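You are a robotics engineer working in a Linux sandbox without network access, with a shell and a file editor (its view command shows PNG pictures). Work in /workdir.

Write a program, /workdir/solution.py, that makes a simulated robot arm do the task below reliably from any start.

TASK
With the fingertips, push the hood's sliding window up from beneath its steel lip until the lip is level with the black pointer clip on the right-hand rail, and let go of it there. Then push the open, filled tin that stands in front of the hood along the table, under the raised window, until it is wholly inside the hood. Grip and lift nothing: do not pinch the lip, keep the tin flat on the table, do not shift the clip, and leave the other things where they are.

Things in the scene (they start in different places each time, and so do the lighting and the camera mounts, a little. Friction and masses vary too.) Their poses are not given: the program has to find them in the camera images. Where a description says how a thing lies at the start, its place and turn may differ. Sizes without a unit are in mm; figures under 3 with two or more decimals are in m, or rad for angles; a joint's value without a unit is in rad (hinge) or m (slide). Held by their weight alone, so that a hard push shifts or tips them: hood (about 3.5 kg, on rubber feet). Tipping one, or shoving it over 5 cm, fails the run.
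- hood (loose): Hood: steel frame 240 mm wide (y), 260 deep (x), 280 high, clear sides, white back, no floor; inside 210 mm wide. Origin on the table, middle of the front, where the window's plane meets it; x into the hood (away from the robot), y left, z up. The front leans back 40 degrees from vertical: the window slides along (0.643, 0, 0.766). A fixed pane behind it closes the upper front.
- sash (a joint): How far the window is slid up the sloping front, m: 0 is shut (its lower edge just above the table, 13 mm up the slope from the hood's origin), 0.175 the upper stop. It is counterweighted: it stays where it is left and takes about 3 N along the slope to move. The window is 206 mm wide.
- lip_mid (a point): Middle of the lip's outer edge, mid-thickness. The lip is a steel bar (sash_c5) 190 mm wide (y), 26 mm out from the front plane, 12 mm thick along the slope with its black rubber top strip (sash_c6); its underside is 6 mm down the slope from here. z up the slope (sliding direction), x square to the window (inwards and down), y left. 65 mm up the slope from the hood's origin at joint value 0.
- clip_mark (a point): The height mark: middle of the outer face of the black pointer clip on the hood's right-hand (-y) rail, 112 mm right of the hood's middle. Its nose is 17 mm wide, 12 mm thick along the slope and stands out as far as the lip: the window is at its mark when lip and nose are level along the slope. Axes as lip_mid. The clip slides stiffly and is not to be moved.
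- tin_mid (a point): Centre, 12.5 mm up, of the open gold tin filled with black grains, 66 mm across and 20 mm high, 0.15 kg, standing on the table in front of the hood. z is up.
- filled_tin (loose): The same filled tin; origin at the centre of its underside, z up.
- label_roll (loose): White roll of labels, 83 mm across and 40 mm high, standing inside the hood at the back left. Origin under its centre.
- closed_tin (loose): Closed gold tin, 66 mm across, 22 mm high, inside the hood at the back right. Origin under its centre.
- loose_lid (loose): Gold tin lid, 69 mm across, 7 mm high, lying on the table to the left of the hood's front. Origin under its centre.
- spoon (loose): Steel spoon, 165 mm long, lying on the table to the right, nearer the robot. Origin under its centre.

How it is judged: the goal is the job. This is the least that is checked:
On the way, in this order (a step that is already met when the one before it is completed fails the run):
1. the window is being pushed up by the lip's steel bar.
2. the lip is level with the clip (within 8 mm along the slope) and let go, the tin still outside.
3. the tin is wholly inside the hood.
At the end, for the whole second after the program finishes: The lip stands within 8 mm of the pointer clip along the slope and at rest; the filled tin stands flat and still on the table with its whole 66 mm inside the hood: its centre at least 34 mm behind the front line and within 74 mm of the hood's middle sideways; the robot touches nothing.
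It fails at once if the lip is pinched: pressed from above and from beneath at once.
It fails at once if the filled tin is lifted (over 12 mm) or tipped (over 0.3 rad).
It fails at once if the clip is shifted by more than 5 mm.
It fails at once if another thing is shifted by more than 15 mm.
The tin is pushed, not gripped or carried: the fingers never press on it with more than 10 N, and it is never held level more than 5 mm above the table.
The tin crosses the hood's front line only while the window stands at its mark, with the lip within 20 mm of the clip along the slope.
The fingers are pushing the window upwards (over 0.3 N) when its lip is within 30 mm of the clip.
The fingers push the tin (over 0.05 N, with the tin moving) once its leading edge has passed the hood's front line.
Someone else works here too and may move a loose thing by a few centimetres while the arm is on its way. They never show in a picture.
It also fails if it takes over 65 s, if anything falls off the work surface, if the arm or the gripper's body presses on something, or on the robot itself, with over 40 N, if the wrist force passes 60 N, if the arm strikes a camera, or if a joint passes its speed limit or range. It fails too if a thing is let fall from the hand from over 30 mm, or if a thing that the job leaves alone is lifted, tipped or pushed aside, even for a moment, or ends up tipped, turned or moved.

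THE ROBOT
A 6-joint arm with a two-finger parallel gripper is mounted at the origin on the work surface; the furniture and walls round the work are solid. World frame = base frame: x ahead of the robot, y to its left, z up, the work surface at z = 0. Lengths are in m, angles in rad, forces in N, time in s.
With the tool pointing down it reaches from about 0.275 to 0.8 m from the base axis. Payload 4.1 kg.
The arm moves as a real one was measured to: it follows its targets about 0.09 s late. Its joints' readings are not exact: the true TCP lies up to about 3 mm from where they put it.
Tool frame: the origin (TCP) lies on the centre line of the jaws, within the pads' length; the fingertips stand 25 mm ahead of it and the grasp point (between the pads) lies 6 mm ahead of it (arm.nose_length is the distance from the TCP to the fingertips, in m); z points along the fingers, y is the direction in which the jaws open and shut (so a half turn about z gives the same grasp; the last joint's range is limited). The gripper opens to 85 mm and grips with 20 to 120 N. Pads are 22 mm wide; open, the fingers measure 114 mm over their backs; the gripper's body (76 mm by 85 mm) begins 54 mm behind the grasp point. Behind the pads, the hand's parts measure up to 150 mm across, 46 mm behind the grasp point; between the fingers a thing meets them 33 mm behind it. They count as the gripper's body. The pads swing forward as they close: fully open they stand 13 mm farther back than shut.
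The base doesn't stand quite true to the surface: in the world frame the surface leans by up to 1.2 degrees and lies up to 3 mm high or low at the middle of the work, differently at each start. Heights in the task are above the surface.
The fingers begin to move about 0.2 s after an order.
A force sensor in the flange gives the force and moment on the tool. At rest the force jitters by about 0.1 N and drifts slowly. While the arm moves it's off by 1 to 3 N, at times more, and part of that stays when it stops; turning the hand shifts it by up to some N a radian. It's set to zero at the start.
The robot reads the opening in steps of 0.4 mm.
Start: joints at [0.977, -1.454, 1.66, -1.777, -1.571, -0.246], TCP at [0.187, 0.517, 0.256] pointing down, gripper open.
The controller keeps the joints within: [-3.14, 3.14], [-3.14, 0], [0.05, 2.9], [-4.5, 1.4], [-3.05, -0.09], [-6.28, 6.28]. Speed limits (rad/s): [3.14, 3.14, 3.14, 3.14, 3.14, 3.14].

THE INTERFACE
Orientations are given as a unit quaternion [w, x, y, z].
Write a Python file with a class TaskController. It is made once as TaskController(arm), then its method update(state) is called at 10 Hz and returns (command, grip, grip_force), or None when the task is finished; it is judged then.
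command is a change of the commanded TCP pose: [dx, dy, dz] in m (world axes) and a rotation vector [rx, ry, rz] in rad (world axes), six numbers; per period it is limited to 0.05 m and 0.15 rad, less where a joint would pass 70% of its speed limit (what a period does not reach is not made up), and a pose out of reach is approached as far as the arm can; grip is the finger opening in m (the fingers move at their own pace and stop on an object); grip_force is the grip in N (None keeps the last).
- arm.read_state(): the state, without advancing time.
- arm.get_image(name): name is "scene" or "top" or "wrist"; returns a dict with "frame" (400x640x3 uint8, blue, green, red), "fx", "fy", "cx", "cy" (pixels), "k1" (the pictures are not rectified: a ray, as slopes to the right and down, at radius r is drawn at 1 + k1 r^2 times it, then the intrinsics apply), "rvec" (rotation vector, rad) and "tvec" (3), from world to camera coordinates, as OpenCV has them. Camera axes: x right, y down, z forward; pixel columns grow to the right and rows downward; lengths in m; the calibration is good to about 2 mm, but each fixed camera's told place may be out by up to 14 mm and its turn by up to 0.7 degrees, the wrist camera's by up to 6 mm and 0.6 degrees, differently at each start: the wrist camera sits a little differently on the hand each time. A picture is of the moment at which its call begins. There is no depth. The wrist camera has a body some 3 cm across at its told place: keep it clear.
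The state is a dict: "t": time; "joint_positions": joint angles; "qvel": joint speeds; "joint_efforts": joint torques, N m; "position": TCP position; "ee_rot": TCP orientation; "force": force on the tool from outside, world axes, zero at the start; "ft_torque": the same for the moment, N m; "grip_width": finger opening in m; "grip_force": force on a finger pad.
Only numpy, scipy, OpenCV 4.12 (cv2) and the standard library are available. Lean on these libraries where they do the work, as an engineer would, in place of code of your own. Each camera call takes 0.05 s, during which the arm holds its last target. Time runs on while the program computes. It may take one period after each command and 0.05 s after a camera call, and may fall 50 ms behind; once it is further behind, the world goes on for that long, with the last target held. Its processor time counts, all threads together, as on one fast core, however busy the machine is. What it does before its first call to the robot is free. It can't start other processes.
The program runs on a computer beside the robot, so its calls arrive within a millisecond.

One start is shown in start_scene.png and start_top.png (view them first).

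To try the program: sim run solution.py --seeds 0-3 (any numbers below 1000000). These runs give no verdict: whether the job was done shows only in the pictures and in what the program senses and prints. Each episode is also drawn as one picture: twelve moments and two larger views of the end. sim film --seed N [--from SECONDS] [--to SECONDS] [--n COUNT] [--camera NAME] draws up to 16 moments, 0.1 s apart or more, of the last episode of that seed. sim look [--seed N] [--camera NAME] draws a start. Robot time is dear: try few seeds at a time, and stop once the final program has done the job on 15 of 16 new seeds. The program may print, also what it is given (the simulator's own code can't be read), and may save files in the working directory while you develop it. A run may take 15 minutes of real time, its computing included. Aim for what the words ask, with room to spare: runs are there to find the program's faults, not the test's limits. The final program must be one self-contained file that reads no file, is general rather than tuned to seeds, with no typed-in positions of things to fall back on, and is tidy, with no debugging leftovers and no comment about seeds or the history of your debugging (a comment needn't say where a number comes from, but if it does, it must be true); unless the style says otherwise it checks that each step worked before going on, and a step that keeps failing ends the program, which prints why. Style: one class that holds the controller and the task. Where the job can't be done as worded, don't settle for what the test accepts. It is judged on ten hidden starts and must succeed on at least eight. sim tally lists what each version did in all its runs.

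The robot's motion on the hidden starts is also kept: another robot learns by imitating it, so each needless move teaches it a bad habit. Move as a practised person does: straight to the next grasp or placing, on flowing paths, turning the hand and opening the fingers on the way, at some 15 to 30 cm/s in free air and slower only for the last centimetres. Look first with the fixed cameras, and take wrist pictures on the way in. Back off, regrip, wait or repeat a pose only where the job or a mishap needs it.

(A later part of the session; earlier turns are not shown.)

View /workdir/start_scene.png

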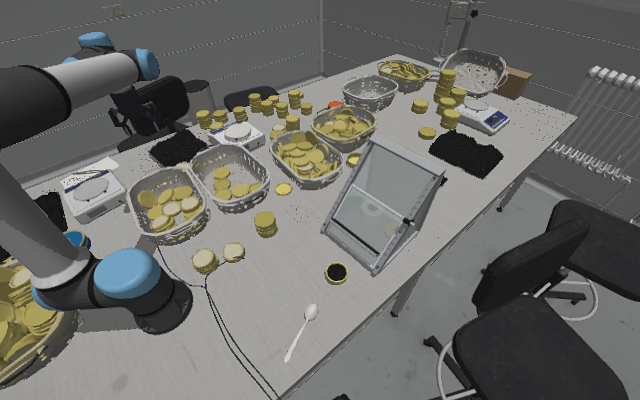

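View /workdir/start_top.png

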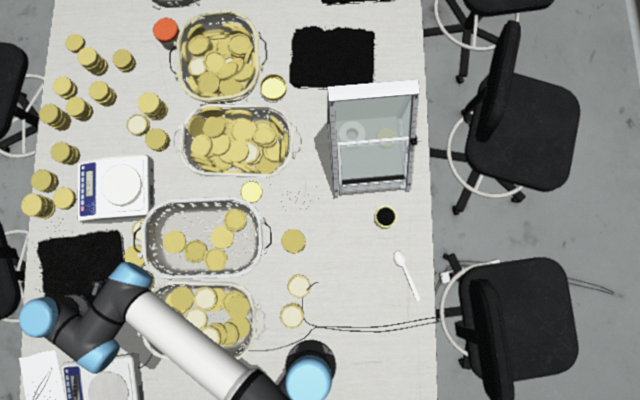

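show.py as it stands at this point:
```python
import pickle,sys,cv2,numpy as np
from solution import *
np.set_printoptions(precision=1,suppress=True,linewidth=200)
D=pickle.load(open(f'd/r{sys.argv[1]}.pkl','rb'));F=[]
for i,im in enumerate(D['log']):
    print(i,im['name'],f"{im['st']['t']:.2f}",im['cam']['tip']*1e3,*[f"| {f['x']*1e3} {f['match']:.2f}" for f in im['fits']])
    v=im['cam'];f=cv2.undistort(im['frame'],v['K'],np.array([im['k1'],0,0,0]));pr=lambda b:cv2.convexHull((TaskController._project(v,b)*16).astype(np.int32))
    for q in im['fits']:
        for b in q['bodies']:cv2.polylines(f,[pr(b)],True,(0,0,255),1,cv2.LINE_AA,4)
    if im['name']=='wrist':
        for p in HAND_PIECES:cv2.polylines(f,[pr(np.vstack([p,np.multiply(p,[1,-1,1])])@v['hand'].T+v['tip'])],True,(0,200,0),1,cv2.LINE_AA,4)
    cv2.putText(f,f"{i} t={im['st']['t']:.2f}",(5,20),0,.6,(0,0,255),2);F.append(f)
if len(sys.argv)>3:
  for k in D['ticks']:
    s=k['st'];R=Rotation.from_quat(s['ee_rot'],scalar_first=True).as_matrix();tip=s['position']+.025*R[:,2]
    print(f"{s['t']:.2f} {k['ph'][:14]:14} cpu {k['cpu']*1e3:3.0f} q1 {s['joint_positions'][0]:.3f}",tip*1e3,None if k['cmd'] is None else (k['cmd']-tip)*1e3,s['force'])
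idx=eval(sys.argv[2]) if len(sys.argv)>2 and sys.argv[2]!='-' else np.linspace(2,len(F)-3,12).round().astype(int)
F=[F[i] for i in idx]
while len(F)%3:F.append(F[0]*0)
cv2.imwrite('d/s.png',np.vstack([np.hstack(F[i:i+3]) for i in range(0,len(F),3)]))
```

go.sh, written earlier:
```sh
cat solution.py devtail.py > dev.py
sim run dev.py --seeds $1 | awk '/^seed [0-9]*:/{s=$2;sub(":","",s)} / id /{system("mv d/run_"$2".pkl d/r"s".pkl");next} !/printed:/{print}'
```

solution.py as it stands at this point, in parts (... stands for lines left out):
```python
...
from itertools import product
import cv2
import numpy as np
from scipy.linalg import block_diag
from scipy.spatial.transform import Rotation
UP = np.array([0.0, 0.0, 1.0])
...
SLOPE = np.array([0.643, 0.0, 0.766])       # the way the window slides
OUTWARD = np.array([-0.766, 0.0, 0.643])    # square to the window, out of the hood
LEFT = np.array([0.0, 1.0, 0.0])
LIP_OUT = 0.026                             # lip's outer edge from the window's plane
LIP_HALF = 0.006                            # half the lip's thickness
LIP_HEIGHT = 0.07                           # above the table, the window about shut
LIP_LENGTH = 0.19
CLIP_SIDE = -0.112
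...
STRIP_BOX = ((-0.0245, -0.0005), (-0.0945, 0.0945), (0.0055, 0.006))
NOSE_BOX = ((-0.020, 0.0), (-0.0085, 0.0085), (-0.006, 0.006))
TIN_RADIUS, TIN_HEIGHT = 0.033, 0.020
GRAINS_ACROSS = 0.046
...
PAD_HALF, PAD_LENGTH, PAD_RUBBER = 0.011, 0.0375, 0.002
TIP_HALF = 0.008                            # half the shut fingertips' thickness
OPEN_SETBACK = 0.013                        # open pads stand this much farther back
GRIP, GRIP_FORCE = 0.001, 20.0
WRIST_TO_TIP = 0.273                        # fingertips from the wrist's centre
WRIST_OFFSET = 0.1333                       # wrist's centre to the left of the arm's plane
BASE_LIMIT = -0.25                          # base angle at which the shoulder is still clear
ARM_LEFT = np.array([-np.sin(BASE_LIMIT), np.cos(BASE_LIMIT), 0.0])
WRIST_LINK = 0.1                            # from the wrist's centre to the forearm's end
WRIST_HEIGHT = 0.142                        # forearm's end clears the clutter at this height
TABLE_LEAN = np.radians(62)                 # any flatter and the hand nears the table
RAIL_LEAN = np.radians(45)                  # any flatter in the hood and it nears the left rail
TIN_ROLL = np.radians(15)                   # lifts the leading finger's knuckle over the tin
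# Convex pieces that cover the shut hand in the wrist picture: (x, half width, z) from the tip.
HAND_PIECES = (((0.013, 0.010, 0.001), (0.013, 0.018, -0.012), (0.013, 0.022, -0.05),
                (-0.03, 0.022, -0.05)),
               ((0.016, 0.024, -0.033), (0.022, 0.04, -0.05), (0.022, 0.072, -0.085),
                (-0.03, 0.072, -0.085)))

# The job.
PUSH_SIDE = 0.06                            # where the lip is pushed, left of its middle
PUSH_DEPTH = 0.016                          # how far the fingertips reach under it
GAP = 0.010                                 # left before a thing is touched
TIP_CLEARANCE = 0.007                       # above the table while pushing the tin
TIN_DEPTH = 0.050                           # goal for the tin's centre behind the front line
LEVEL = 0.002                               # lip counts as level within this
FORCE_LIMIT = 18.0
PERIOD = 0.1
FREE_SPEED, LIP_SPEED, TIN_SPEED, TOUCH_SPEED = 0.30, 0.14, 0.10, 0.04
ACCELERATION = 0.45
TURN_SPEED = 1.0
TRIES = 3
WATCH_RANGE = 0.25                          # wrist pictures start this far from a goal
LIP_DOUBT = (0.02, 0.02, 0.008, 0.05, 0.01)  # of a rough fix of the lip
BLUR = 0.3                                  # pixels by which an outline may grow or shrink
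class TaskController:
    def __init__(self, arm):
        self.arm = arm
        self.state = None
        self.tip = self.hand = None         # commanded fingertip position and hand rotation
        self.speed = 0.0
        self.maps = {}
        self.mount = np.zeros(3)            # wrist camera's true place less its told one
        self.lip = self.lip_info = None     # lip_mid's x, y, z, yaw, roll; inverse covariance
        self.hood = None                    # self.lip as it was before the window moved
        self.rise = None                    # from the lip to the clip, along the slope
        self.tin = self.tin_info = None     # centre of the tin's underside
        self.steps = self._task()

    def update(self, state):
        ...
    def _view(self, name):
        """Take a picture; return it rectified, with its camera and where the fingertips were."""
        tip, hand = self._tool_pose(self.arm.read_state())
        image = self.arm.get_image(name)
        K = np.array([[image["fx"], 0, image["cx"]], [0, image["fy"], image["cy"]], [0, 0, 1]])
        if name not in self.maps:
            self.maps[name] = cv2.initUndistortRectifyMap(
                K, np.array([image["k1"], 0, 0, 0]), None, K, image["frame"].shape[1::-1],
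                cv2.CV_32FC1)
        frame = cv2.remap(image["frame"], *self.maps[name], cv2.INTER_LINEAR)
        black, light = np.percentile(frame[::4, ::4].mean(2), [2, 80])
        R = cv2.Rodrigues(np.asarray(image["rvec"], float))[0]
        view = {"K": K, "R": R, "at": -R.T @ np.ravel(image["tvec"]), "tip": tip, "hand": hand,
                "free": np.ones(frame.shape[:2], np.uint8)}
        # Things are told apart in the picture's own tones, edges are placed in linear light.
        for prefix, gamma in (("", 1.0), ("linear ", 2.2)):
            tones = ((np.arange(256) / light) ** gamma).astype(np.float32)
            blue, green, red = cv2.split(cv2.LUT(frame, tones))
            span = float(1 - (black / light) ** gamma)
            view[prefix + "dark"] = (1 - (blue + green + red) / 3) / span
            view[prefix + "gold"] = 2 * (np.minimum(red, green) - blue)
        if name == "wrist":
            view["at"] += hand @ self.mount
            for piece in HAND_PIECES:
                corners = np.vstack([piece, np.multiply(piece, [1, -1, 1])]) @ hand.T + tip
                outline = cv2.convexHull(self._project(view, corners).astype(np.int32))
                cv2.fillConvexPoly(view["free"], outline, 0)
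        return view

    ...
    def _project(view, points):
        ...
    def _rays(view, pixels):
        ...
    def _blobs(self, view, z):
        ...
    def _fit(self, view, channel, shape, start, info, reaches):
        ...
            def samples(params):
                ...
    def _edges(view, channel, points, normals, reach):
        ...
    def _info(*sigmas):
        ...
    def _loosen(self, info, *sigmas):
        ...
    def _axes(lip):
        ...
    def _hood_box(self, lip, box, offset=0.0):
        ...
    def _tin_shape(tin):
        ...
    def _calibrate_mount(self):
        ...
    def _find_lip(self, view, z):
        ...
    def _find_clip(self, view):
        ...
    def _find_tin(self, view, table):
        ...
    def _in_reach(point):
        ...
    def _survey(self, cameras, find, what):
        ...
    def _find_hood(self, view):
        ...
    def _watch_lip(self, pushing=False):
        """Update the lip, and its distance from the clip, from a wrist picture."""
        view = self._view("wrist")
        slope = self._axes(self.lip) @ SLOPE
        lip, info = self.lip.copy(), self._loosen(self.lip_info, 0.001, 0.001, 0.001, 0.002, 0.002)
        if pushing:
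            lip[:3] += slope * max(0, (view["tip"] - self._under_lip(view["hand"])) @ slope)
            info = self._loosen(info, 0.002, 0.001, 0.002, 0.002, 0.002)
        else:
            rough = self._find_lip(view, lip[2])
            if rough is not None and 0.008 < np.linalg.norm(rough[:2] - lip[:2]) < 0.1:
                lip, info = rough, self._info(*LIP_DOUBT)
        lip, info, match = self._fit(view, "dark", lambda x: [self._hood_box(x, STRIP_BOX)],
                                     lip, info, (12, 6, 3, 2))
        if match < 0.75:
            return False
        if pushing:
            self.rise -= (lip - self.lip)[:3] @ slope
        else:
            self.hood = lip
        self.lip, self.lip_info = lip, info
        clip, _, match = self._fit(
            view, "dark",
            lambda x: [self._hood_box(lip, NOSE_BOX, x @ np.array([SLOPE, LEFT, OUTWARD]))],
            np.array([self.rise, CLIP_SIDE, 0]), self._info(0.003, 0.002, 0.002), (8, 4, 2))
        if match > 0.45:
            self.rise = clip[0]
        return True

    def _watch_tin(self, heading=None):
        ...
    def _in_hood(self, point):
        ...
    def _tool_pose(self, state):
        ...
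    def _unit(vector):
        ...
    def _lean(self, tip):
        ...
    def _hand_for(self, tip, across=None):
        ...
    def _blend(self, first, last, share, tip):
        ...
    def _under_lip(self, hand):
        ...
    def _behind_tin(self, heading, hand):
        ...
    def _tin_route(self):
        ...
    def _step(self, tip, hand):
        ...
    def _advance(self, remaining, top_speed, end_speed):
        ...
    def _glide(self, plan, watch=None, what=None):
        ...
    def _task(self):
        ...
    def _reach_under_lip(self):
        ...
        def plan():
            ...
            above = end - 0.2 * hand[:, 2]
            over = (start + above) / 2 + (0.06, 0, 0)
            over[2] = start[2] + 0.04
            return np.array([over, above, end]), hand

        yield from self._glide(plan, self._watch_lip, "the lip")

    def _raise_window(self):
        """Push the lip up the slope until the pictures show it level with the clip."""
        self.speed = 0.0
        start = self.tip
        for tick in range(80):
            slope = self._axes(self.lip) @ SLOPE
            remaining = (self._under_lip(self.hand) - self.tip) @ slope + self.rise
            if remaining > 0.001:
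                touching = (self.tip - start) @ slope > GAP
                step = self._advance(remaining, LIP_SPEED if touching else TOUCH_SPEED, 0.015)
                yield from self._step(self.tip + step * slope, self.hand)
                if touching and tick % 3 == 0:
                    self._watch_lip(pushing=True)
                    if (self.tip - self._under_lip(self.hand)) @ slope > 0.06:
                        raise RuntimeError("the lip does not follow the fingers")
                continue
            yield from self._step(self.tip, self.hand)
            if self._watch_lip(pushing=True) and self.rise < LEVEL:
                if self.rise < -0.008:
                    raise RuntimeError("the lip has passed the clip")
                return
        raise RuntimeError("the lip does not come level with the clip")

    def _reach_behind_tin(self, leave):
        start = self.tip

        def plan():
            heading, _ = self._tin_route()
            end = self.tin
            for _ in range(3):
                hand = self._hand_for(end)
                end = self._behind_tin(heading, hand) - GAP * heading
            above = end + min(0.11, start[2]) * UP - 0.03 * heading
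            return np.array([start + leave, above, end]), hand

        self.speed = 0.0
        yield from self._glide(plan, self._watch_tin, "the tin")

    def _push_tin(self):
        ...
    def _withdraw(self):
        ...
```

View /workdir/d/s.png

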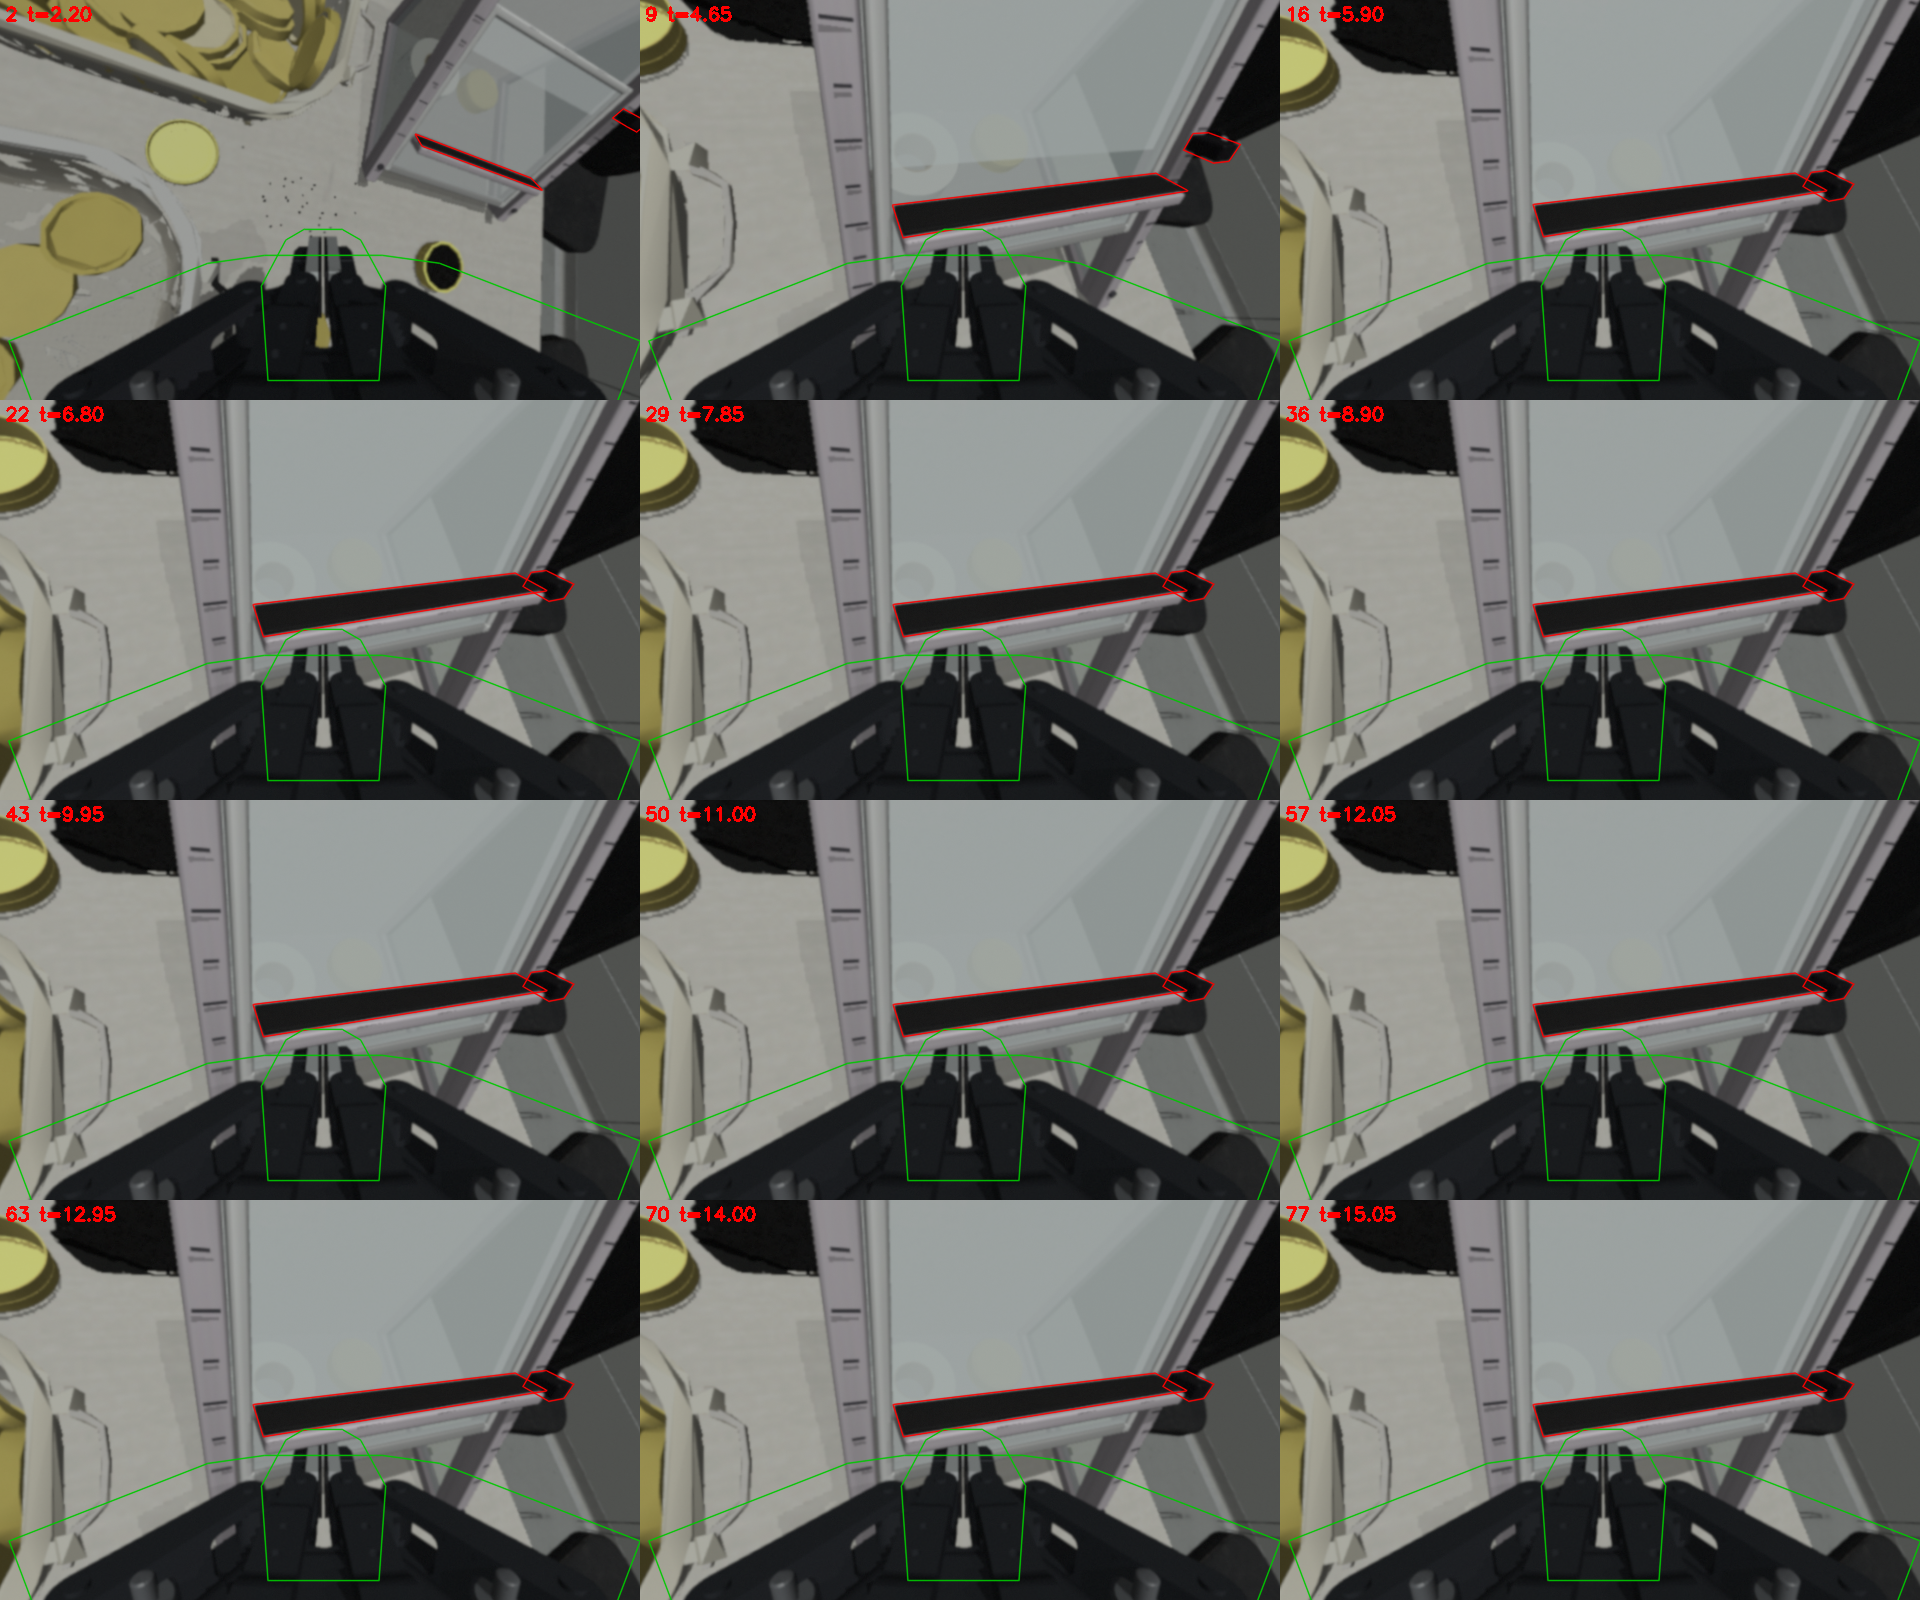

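```bash
cd /workdir; python3 - <<'E'
s=open('solution.py').read()
def rep(a,b):
    global s
    assert s.count(a)==1,(s.count(a),a); s=s.replace(a,b)
def between(a,b,new):
    global s
    i=s.index(a);j=s.index(b,i);s=s[:i]+new+s[j:]
between("HAND_PIECES =","\n# The job.",'''HAND_PIECES = (((0.012, 0.009, 0.001), (0.012, 0.016, -0.012), (0.012, 0.018, -0.05),
                (-0.03, 0.018, -0.05)),
               ((0.013, 0.029, -0.044), (0.016, 0.064, -0.09), (-0.03, 0.064, -0.09)))
''')
rep("LEVEL = 0.002 ","LEVEL = 0.003 ")
rep("        if match < 0.75:","        if match < (0.6 if pushing else 0.75):")
between("    def _raise_window","    def _reach_behind_tin",'''    def _raise_window(self):
        """Push the lip up the slope until the pictures show it level with the clip."""
        slope = self._axes(self.lip) @ SLOPE
        start, self.speed = self.tip, 0.0
        mark = self._under_lip(self.hand) @ slope + self.rise
        tick = 0
        for _ in range(TRIES):
            while mark - self.tip @ slope > 0.0005:
                touching = (self.tip - start) @ slope > GAP
                step = self._advance(mark - self.tip @ slope,
                                     LIP_SPEED if touching else TOUCH_SPEED, 0.015)
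                yield from self._step(self.tip + step * slope, self.hand)
                tick += touching
                if tick % 3 == 2 and mark - self.tip @ slope > 0.005:
                    if self._watch_lip(pushing=True):
                        mark = self.seen_from @ slope + self.rise
                if (self.tip - start) @ slope > 0.19:
                    raise RuntimeError("the lip does not follow the fingers")
            if self._watch_lip(pushing=True):
                mark = self.seen_from @ slope + self.rise
                excess = self.tip @ slope - mark
                if excess > 2 * LEVEL:
                    raise RuntimeError("the lip has passed the clip")
                if excess > -LEVEL:
                    self.rise = -excess
                    return
        raise RuntimeError("the lip is not seen to come level with the clip")

''')
rep("""            view["at"] += hand @ self.mount
""","""            self.seen_from = tip
            view["at"] += hand @ self.mount
""")
rep("        self.speed = 0.0\n        self.maps","        self.seen_from = None               # the fingertips' position at the last wrist picture\n        self.speed = 0.0\n        self.maps")
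open('solution.py','w').write(s)
E
bash go.sh 6; python3 show.py 6 "range(10,len(F)-2,2)" t | awk '!/_reach_under/'
```

View /workdir/d/s.png

```text
seed 6: ran (11.85 s)
  peaks (forces smoothed over 0.04 s; joint_speed as a share of its limit): {'wrist_N': 27.68, 'joint_speed': 0.33}
    Stopped at 10.4 s: the hand met something with 38 N
seed 6 drawn, picture: /workdir/pics/film_46_6.png
1 run
0 top 0.00 [187.5 517.  231.3]
1 wrist 0.05 [187.4 517.1 231.3] | [ 0.2 -2.1  3.6] 0.66
2 wrist 2.20 [452.7  79.9 183.6] | [ 570.9 -144.8   78.1  -30.3   -3.8] 1.00 | [ 111.7 -112.    -0.1] 0.56
3 wrist 2.45 [476.5  33.1 162.3] | [ 570.  -142.8   80.4  -32.    -4. ] 0.98 | [ 110.9 -111.5   -0.7] 0.40
4 wrist 2.70 [501.1  -9.7 135.7] | [ 569.7 -142.1   82.   -33.1   -3.6] 0.93 | [ 110.4 -111.2   -1.1] 0.38
5 wrist 2.95 [526.1 -45.7 103.6] | [ 569.8 -142.    83.1  -34.    -3.2] 0.96 | [ 110.1 -111.1   -1.6] 0.39
6 wrist 3.20 [545.5 -68.4  75.6] | [ 570.1 -142.3   83.6  -34.5   -2.3] 0.88 | [ 110.2 -111.    -1.8] 0.34
7 wrist 4.05 [574.5 -82.4  70.7] | [ 577.7 -142.7   92.2  -34.2   -3.4] 0.90 | [  99.1 -111.3   -1.8] 0.62
8 wrist 4.40 [600.7 -83.3 101.8] | [ 604.2 -143.8  122.7  -34.4   -4.4] 0.86 | [  58.9 -111.2   -0.6] 0.44
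9 wrist 4.75 [627.2 -84.2 133.5] | [ 631.  -144.9  153.8  -34.8   -4.9] 0.88 | [  18.1 -112.2   -0.3] 0.80
10 wrist 5.00 [637.4 -84.5 145.8] | [ 641.5 -145.4  165.6  -35.    -5.6] 0.80 | [   1.9 -112.     0.2] 0.53
11 scene 5.05 [638.1 -84.5 146.6]
12 wrist 5.70 [574.6 -91.8 159.3] | [ 465.3 -144.9    0. ] 0.00
13 wrist 5.95 [538.5 -99.9 154.6] | [ 465.3 -144.9    0. ] 0.00
14 wrist 6.20 [ 504.  -109.1  144.2] | [ 454.7 -156.4    0.7] 0.34
15 wrist 6.45 [ 471.8 -118.9  128.5] | [ 454.7 -156.1    0.3] 0.51
16 wrist 6.70 [ 443.3 -128.7  107. ] | [ 454.5 -153.9    4.1] 0.76
17 wrist 6.95 [ 416.5 -142.3   81. ] | [ 726.9 -197.    -1. ] 0.90
18 wrist 7.20 [ 413.5 -151.1   61.5] | [ 729.8 -198.    -2.8] 0.98
19 wrist 7.45 [ 427.7 -154.9   58.7] | [ 731.7 -198.8   -4.2] 0.37
20 wrist 7.70 [ 442.5 -158.2   58.3] | [ 732.4 -199.    -4.1] 0.96
21 wrist 7.95 [ 457.4 -161.5   57.9] | [ 733.4 -199.3   -4.5] 0.88
22 wrist 8.20 [ 472.2 -164.9   57.4] | [ 734.6 -199.8   -5.2] 0.72
23 wrist 8.45 [ 486.9 -168.4   56.9] | [ 734.8 -200.1   -5.3] 0.85
24 wrist 8.70 [ 501.7 -171.9   56.3] | [ 735.  -200.2   -5.3] 0.85
25 wrist 8.95 [ 516.5 -175.5   55.7] | [ 734.5 -200.    -4.6] 0.95
26 wrist 9.20 [ 531.3 -179.    55.1] | [ 734.2 -200.    -4.3] 0.79
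27 wrist 9.45 [ 546.1 -182.5   54.6] | [ 734.2 -200.2   -3.9] 0.64
28 wrist 9.70 [ 560.9 -186.    54.2] | [ 734.2 -200.4   -3.4] 0.61
29 wrist 9.95 [ 575.7 -189.7   53.7] | [ 733.9 -200.5   -3.4] 0.77
30 wrist 10.20 [ 590.5 -193.3   53.3] | [ 733.9 -200.5   -3.3] 0.76
31 top 10.45 [ 598.9 -196.    55.1]
32 scene 10.50 [ 593.6 -195.3   57.1]
3.55 _raise_window  cpu   0 q1 -0.251 [559.3 -81.5  54.3] [ 0.7 -0.4 -0.7] [ 2.6 -5.1  2.3]
3.65 _raise_window  cpu   0 q1 -0.251 [560.5 -81.9  54.4] [ 2.  -0.2  2.4] [ 1.9 -4.7  2.1]
3.75 _raise_window  cpu   0 q1 -0.250 [562.9 -82.   57.1] [ 2.2 -0.1  2.7] [ 2.  -5.   2.3]
3.85 _raise_window  cpu   0 q1 -0.249 [565.5 -82.2  60.3] [ 2.2 -0.1  2.6] [ 1.9 -4.5  1.7]
3.95 _raise_window  cpu   0 q1 -0.247 [568.7 -82.2  63.9] [ 4.5 -0.2  5.5] [-0.2 -4.5 -0.9]
4.05 _raise_window  cpu  73 q1 -0.244 [574.5 -82.4  70.7] [ 7.  -0.2  8.6] [-0.4 -5.4 -0.7]
4.20 _raise_window  cpu   0 q1 -0.240 [583.4 -82.7  81.3] [ 7.1 -0.2  8.8] [ 0.7 -5.7 -2.1]
4.30 _raise_window  cpu   0 q1 -0.236 [591.7 -83.1  91.1] [ 7.8 -0.2  9.7] [ 1.  -5.7 -1.4]
4.40 _raise_window  cpu  70 q1 -0.232 [600.7 -83.3 101.8] [ 7.8 -0.2  9.7] [ 1.6 -5.3 -2. ]
4.55 _raise_window  cpu   2 q1 -0.227 [610.4 -83.6 113.5] [ 7.1 -0.2  8.7] [-0.6 -5.9 -1.8]
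4.65 _raise_window  cpu   0 q1 -0.224 [618.7 -84.  123.3] [ 7.8 -0.1  9.7] [ 0.8 -6.3 -1.5]
4.75 _raise_window  cpu  85 q1 -0.221 [627.2 -84.2 133.5] [ 6.2 -0.1  7.8] [ 1.3 -6.3 -0.9]
4.90 _raise_window  cpu   0 q1 -0.218 [634.2 -84.4 141.9] [ 3.6 -0.1  4.5] [ 0.8 -5.4 -1.5]
5.00 _reach_behind_ cpu 134 q1 -0.217 [637.4 -84.5 145.8] [1.3 0.  1.7] [ 1.7 -5.6 -0.4]
5.20 _reach_behind_ cpu   2 q1 -0.217 [637.4 -84.5 147.8] [-2.7  0.2  1.8] [ 2.4 -4.8  2.1]
5.30 _reach_behind_ cpu   4 q1 -0.218 [632.8 -84.5 150.2] [-6.3 -0.   2.8] [ 3.1 -4.6  2. ]
5.40 _reach_behind_ cpu   4 q1 -0.217 [623.7 -84.8 153.7] [-10.2  -0.7   3. ] [ 3.7 -5.1  2.5]
5.50 _reach_behind_ cpu   6 q1 -0.217 [610.  -86.2 157.1] [-14.2  -1.6   2.2] [ 3.6 -5.   3.7]
5.60 _reach_behind_ cpu   6 q1 -0.218 [592.7 -88.6 159.1] [-15.2  -2.5   0.5] [ 2.7 -5.2  3.5]
5.70 _reach_behind_ cpu 109 q1 -0.220 [574.6 -91.8 159.3] [-15.3  -3.   -1. ] [ 2.  -4.7  3.6]
5.85 _reach_behind_ cpu   3 q1 -0.222 [554.9 -96.  157.7] [-13.5  -3.1  -2.3] [ 2.9 -6.   3.4]
5.95 _reach_behind_ cpu  86 q1 -0.224 [538.5 -99.9 154.6] [-14.7  -3.6  -3.4] [ 2.4 -5.2  3.6]
6.10 _reach_behind_ cpu   2 q1 -0.226 [ 519.7 -104.7  149.8] [-13.   -3.5  -4.2] [ 1.7 -6.5  4.6]
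6.20 _reach_behind_ cpu 105 q1 -0.227 [ 504.  -109.1  144.2] [-13.9  -3.9  -5.5] [ 0.8 -5.9  4.3]
6.35 _reach_behind_ cpu   6 q1 -0.229 [ 486.3 -114.4  136.6] [-12.1  -3.6  -6.2] [ 1.5 -6.2  4.6]
6.45 _reach_behind_ cpu 151 q1 -0.232 [ 471.8 -118.9  128.5] [-12.7  -4.1  -7.8] [ 0.4 -7.1  3.5]
6.60 _reach_behind_ cpu   5 q1 -0.237 [ 455.8 -124.2  117.8] [-10.6  -3.6  -8.4] [ 1.  -7.9  4.2]
6.70 _reach_behind_ cpu 119 q1 -0.242 [ 443.3 -128.7  107. ] [-10.6  -3.9 -10.6] [-0.  -6.8  3.3]
6.85 _reach_behind_ cpu   4 q1 -0.248 [ 428.9 -135.1   93.2] [-11.3  -6.2  -9.4] [-0.  -6.7  5.2]
6.95 _reach_behind_ cpu 111 q1 -0.250 [ 416.5 -142.3   81. ] [ -9.5  -5.5 -12. ] [-1.2 -7.2  5. ]
7.10 _reach_behind_ cpu   4 q1 -0.251 [ 408.9 -148.4   67.1] [ 3.3 -2.5 -5.7] [-2.6 -7.2  4.4]
7.20 _reach_behind_ cpu 109 q1 -0.251 [ 413.5 -151.1   61.5] [ 5.5 -1.9 -2.6] [-1.9 -7.7  3.2]
7.35 _reach_behind_ cpu   3 q1 -0.251 [ 420.8 -153.3   58.8] [ 5.7 -1.3 -0. ] [-2.9 -7.5  3.8]
7.45 _reach_behind_ cpu 103 q1 -0.251 [ 427.7 -154.9   58.7] [ 6.2 -1.4 -0.1] [-2.4 -7.4  3.7]
7.60 _reach_behind_ cpu   4 q1 -0.251 [ 435.7 -156.6   58.4] [ 5.6 -1.3 -0.1] [-2.7 -7.7  3.3]
7.70 _reach_behind_ cpu 111 q1 -0.251 [ 442.5 -158.2   58.3] [ 6.2 -1.4 -0.1] [-1.9 -7.1  4.1]
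7.85 _reach_behind_ cpu   3 q1 -0.251 [ 450.5 -160.    58. ] [ 5.6 -1.3 -0.1] [-2.6 -7.2  3.8]
7.95 _reach_behind_ cpu 111 q1 -0.251 [ 457.4 -161.5   57.9] [ 6.2 -1.5 -0.2] [-2.1 -7.8  3.8]
8.10 _reach_behind_ cpu   7 q1 -0.251 [ 465.3 -163.4   57.6] [ 5.6 -1.3 -0.2] [-2.8 -7.9  3.6]
8.20 _reach_behind_ cpu  98 q1 -0.251 [ 472.2 -164.9   57.4] [ 6.2 -1.5 -0.2] [-2.1 -7.7  3.7]
8.35 _reach_behind_ cpu   6 q1 -0.251 [ 480.1 -166.8   57.2] [ 5.6 -1.3 -0.2] [-2.4 -7.6  3.9]
8.45 _reach_behind_ cpu  84 q1 -0.251 [ 486.9 -168.4   56.9] [ 6.2 -1.5 -0.2] [-2.2 -7.3  3.6]
8.60 _reach_behind_ cpu   3 q1 -0.251 [ 494.9 -170.3   56.6] [ 5.6 -1.3 -0.2] [-2.7 -7.2  3.7]
8.70 _reach_behind_ cpu 108 q1 -0.251 [ 501.7 -171.9   56.3] [ 6.1 -1.4 -0.3] [-1.8 -7.5  4.3]
8.85 _reach_behind_ cpu   3 q1 -0.251 [ 509.6 -173.8   56. ] [ 5.6 -1.4 -0.2] [-2.6 -7.6  4. ]
8.95 _reach_behind_ cpu 114 q1 -0.251 [ 516.5 -175.5   55.7] [ 6.1 -1.5 -0.3] [-2.3 -6.8  3.7]
9.10 _reach_behind_ cpu   5 q1 -0.251 [ 524.4 -177.3   55.4] [ 5.6 -1.4 -0.1] [-2.2 -7.4  3.5]
9.20 _reach_behind_ cpu 115 q1 -0.251 [ 531.3 -179.    55.1] [ 6.2 -1.5 -0.2] [-1.9 -7.9  3.9]
9.35 _reach_behind_ cpu   6 q1 -0.251 [ 539.3 -180.9   54.8] [ 5.6 -1.3 -0.2] [-1.8 -7.4  3.2]
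9.45 _reach_behind_ cpu 129 q1 -0.251 [ 546.1 -182.5   54.6] [ 6.2 -1.5 -0.2] [-1.9 -7.4  3.4]
9.60 _reach_behind_ cpu   4 q1 -0.251 [ 554.1 -184.4   54.3] [ 5.6 -1.4 -0.1] [-2.1 -7.3  3.7]
9.70 _reach_behind_ cpu 115 q1 -0.251 [ 560.9 -186.    54.2] [ 6.1 -1.5 -0.2] [-1.7 -7.5  3.3]
9.85 _reach_behind_ cpu   6 q1 -0.251 [ 568.9 -188.    53.8] [ 5.6 -1.4 -0.1] [-2.5 -7.1  3.4]
9.95 _reach_behind_ cpu 107 q1 -0.251 [ 575.7 -189.7   53.7] [ 6.1 -1.5 -0.2] [-2.  -7.7  3.2]
10.10 _reach_behind_ cpu   4 q1 -0.251 [ 583.7 -191.6   53.4] [ 5.6 -1.4 -0.1] [-2.4 -7.1  4.1]
10.20 _reach_behind_ cpu 114 q1 -0.251 [ 590.5 -193.3   53.3] [ 6.2 -1.5 -0.2] [-1.6 -7.8  3.7]
10.35 _reach_behind_ cpu   0 q1 -0.251 [ 598.3 -195.5   53.7] [ 5.8 -1.1 -0.9] [-29.7   0.8  23.5]
10.45                cpu   0 q1 -0.252 [ 598.9 -196.    55.1] [ 5.2 -0.6 -2.2] [ 0.7 -7.5  2.4]
```

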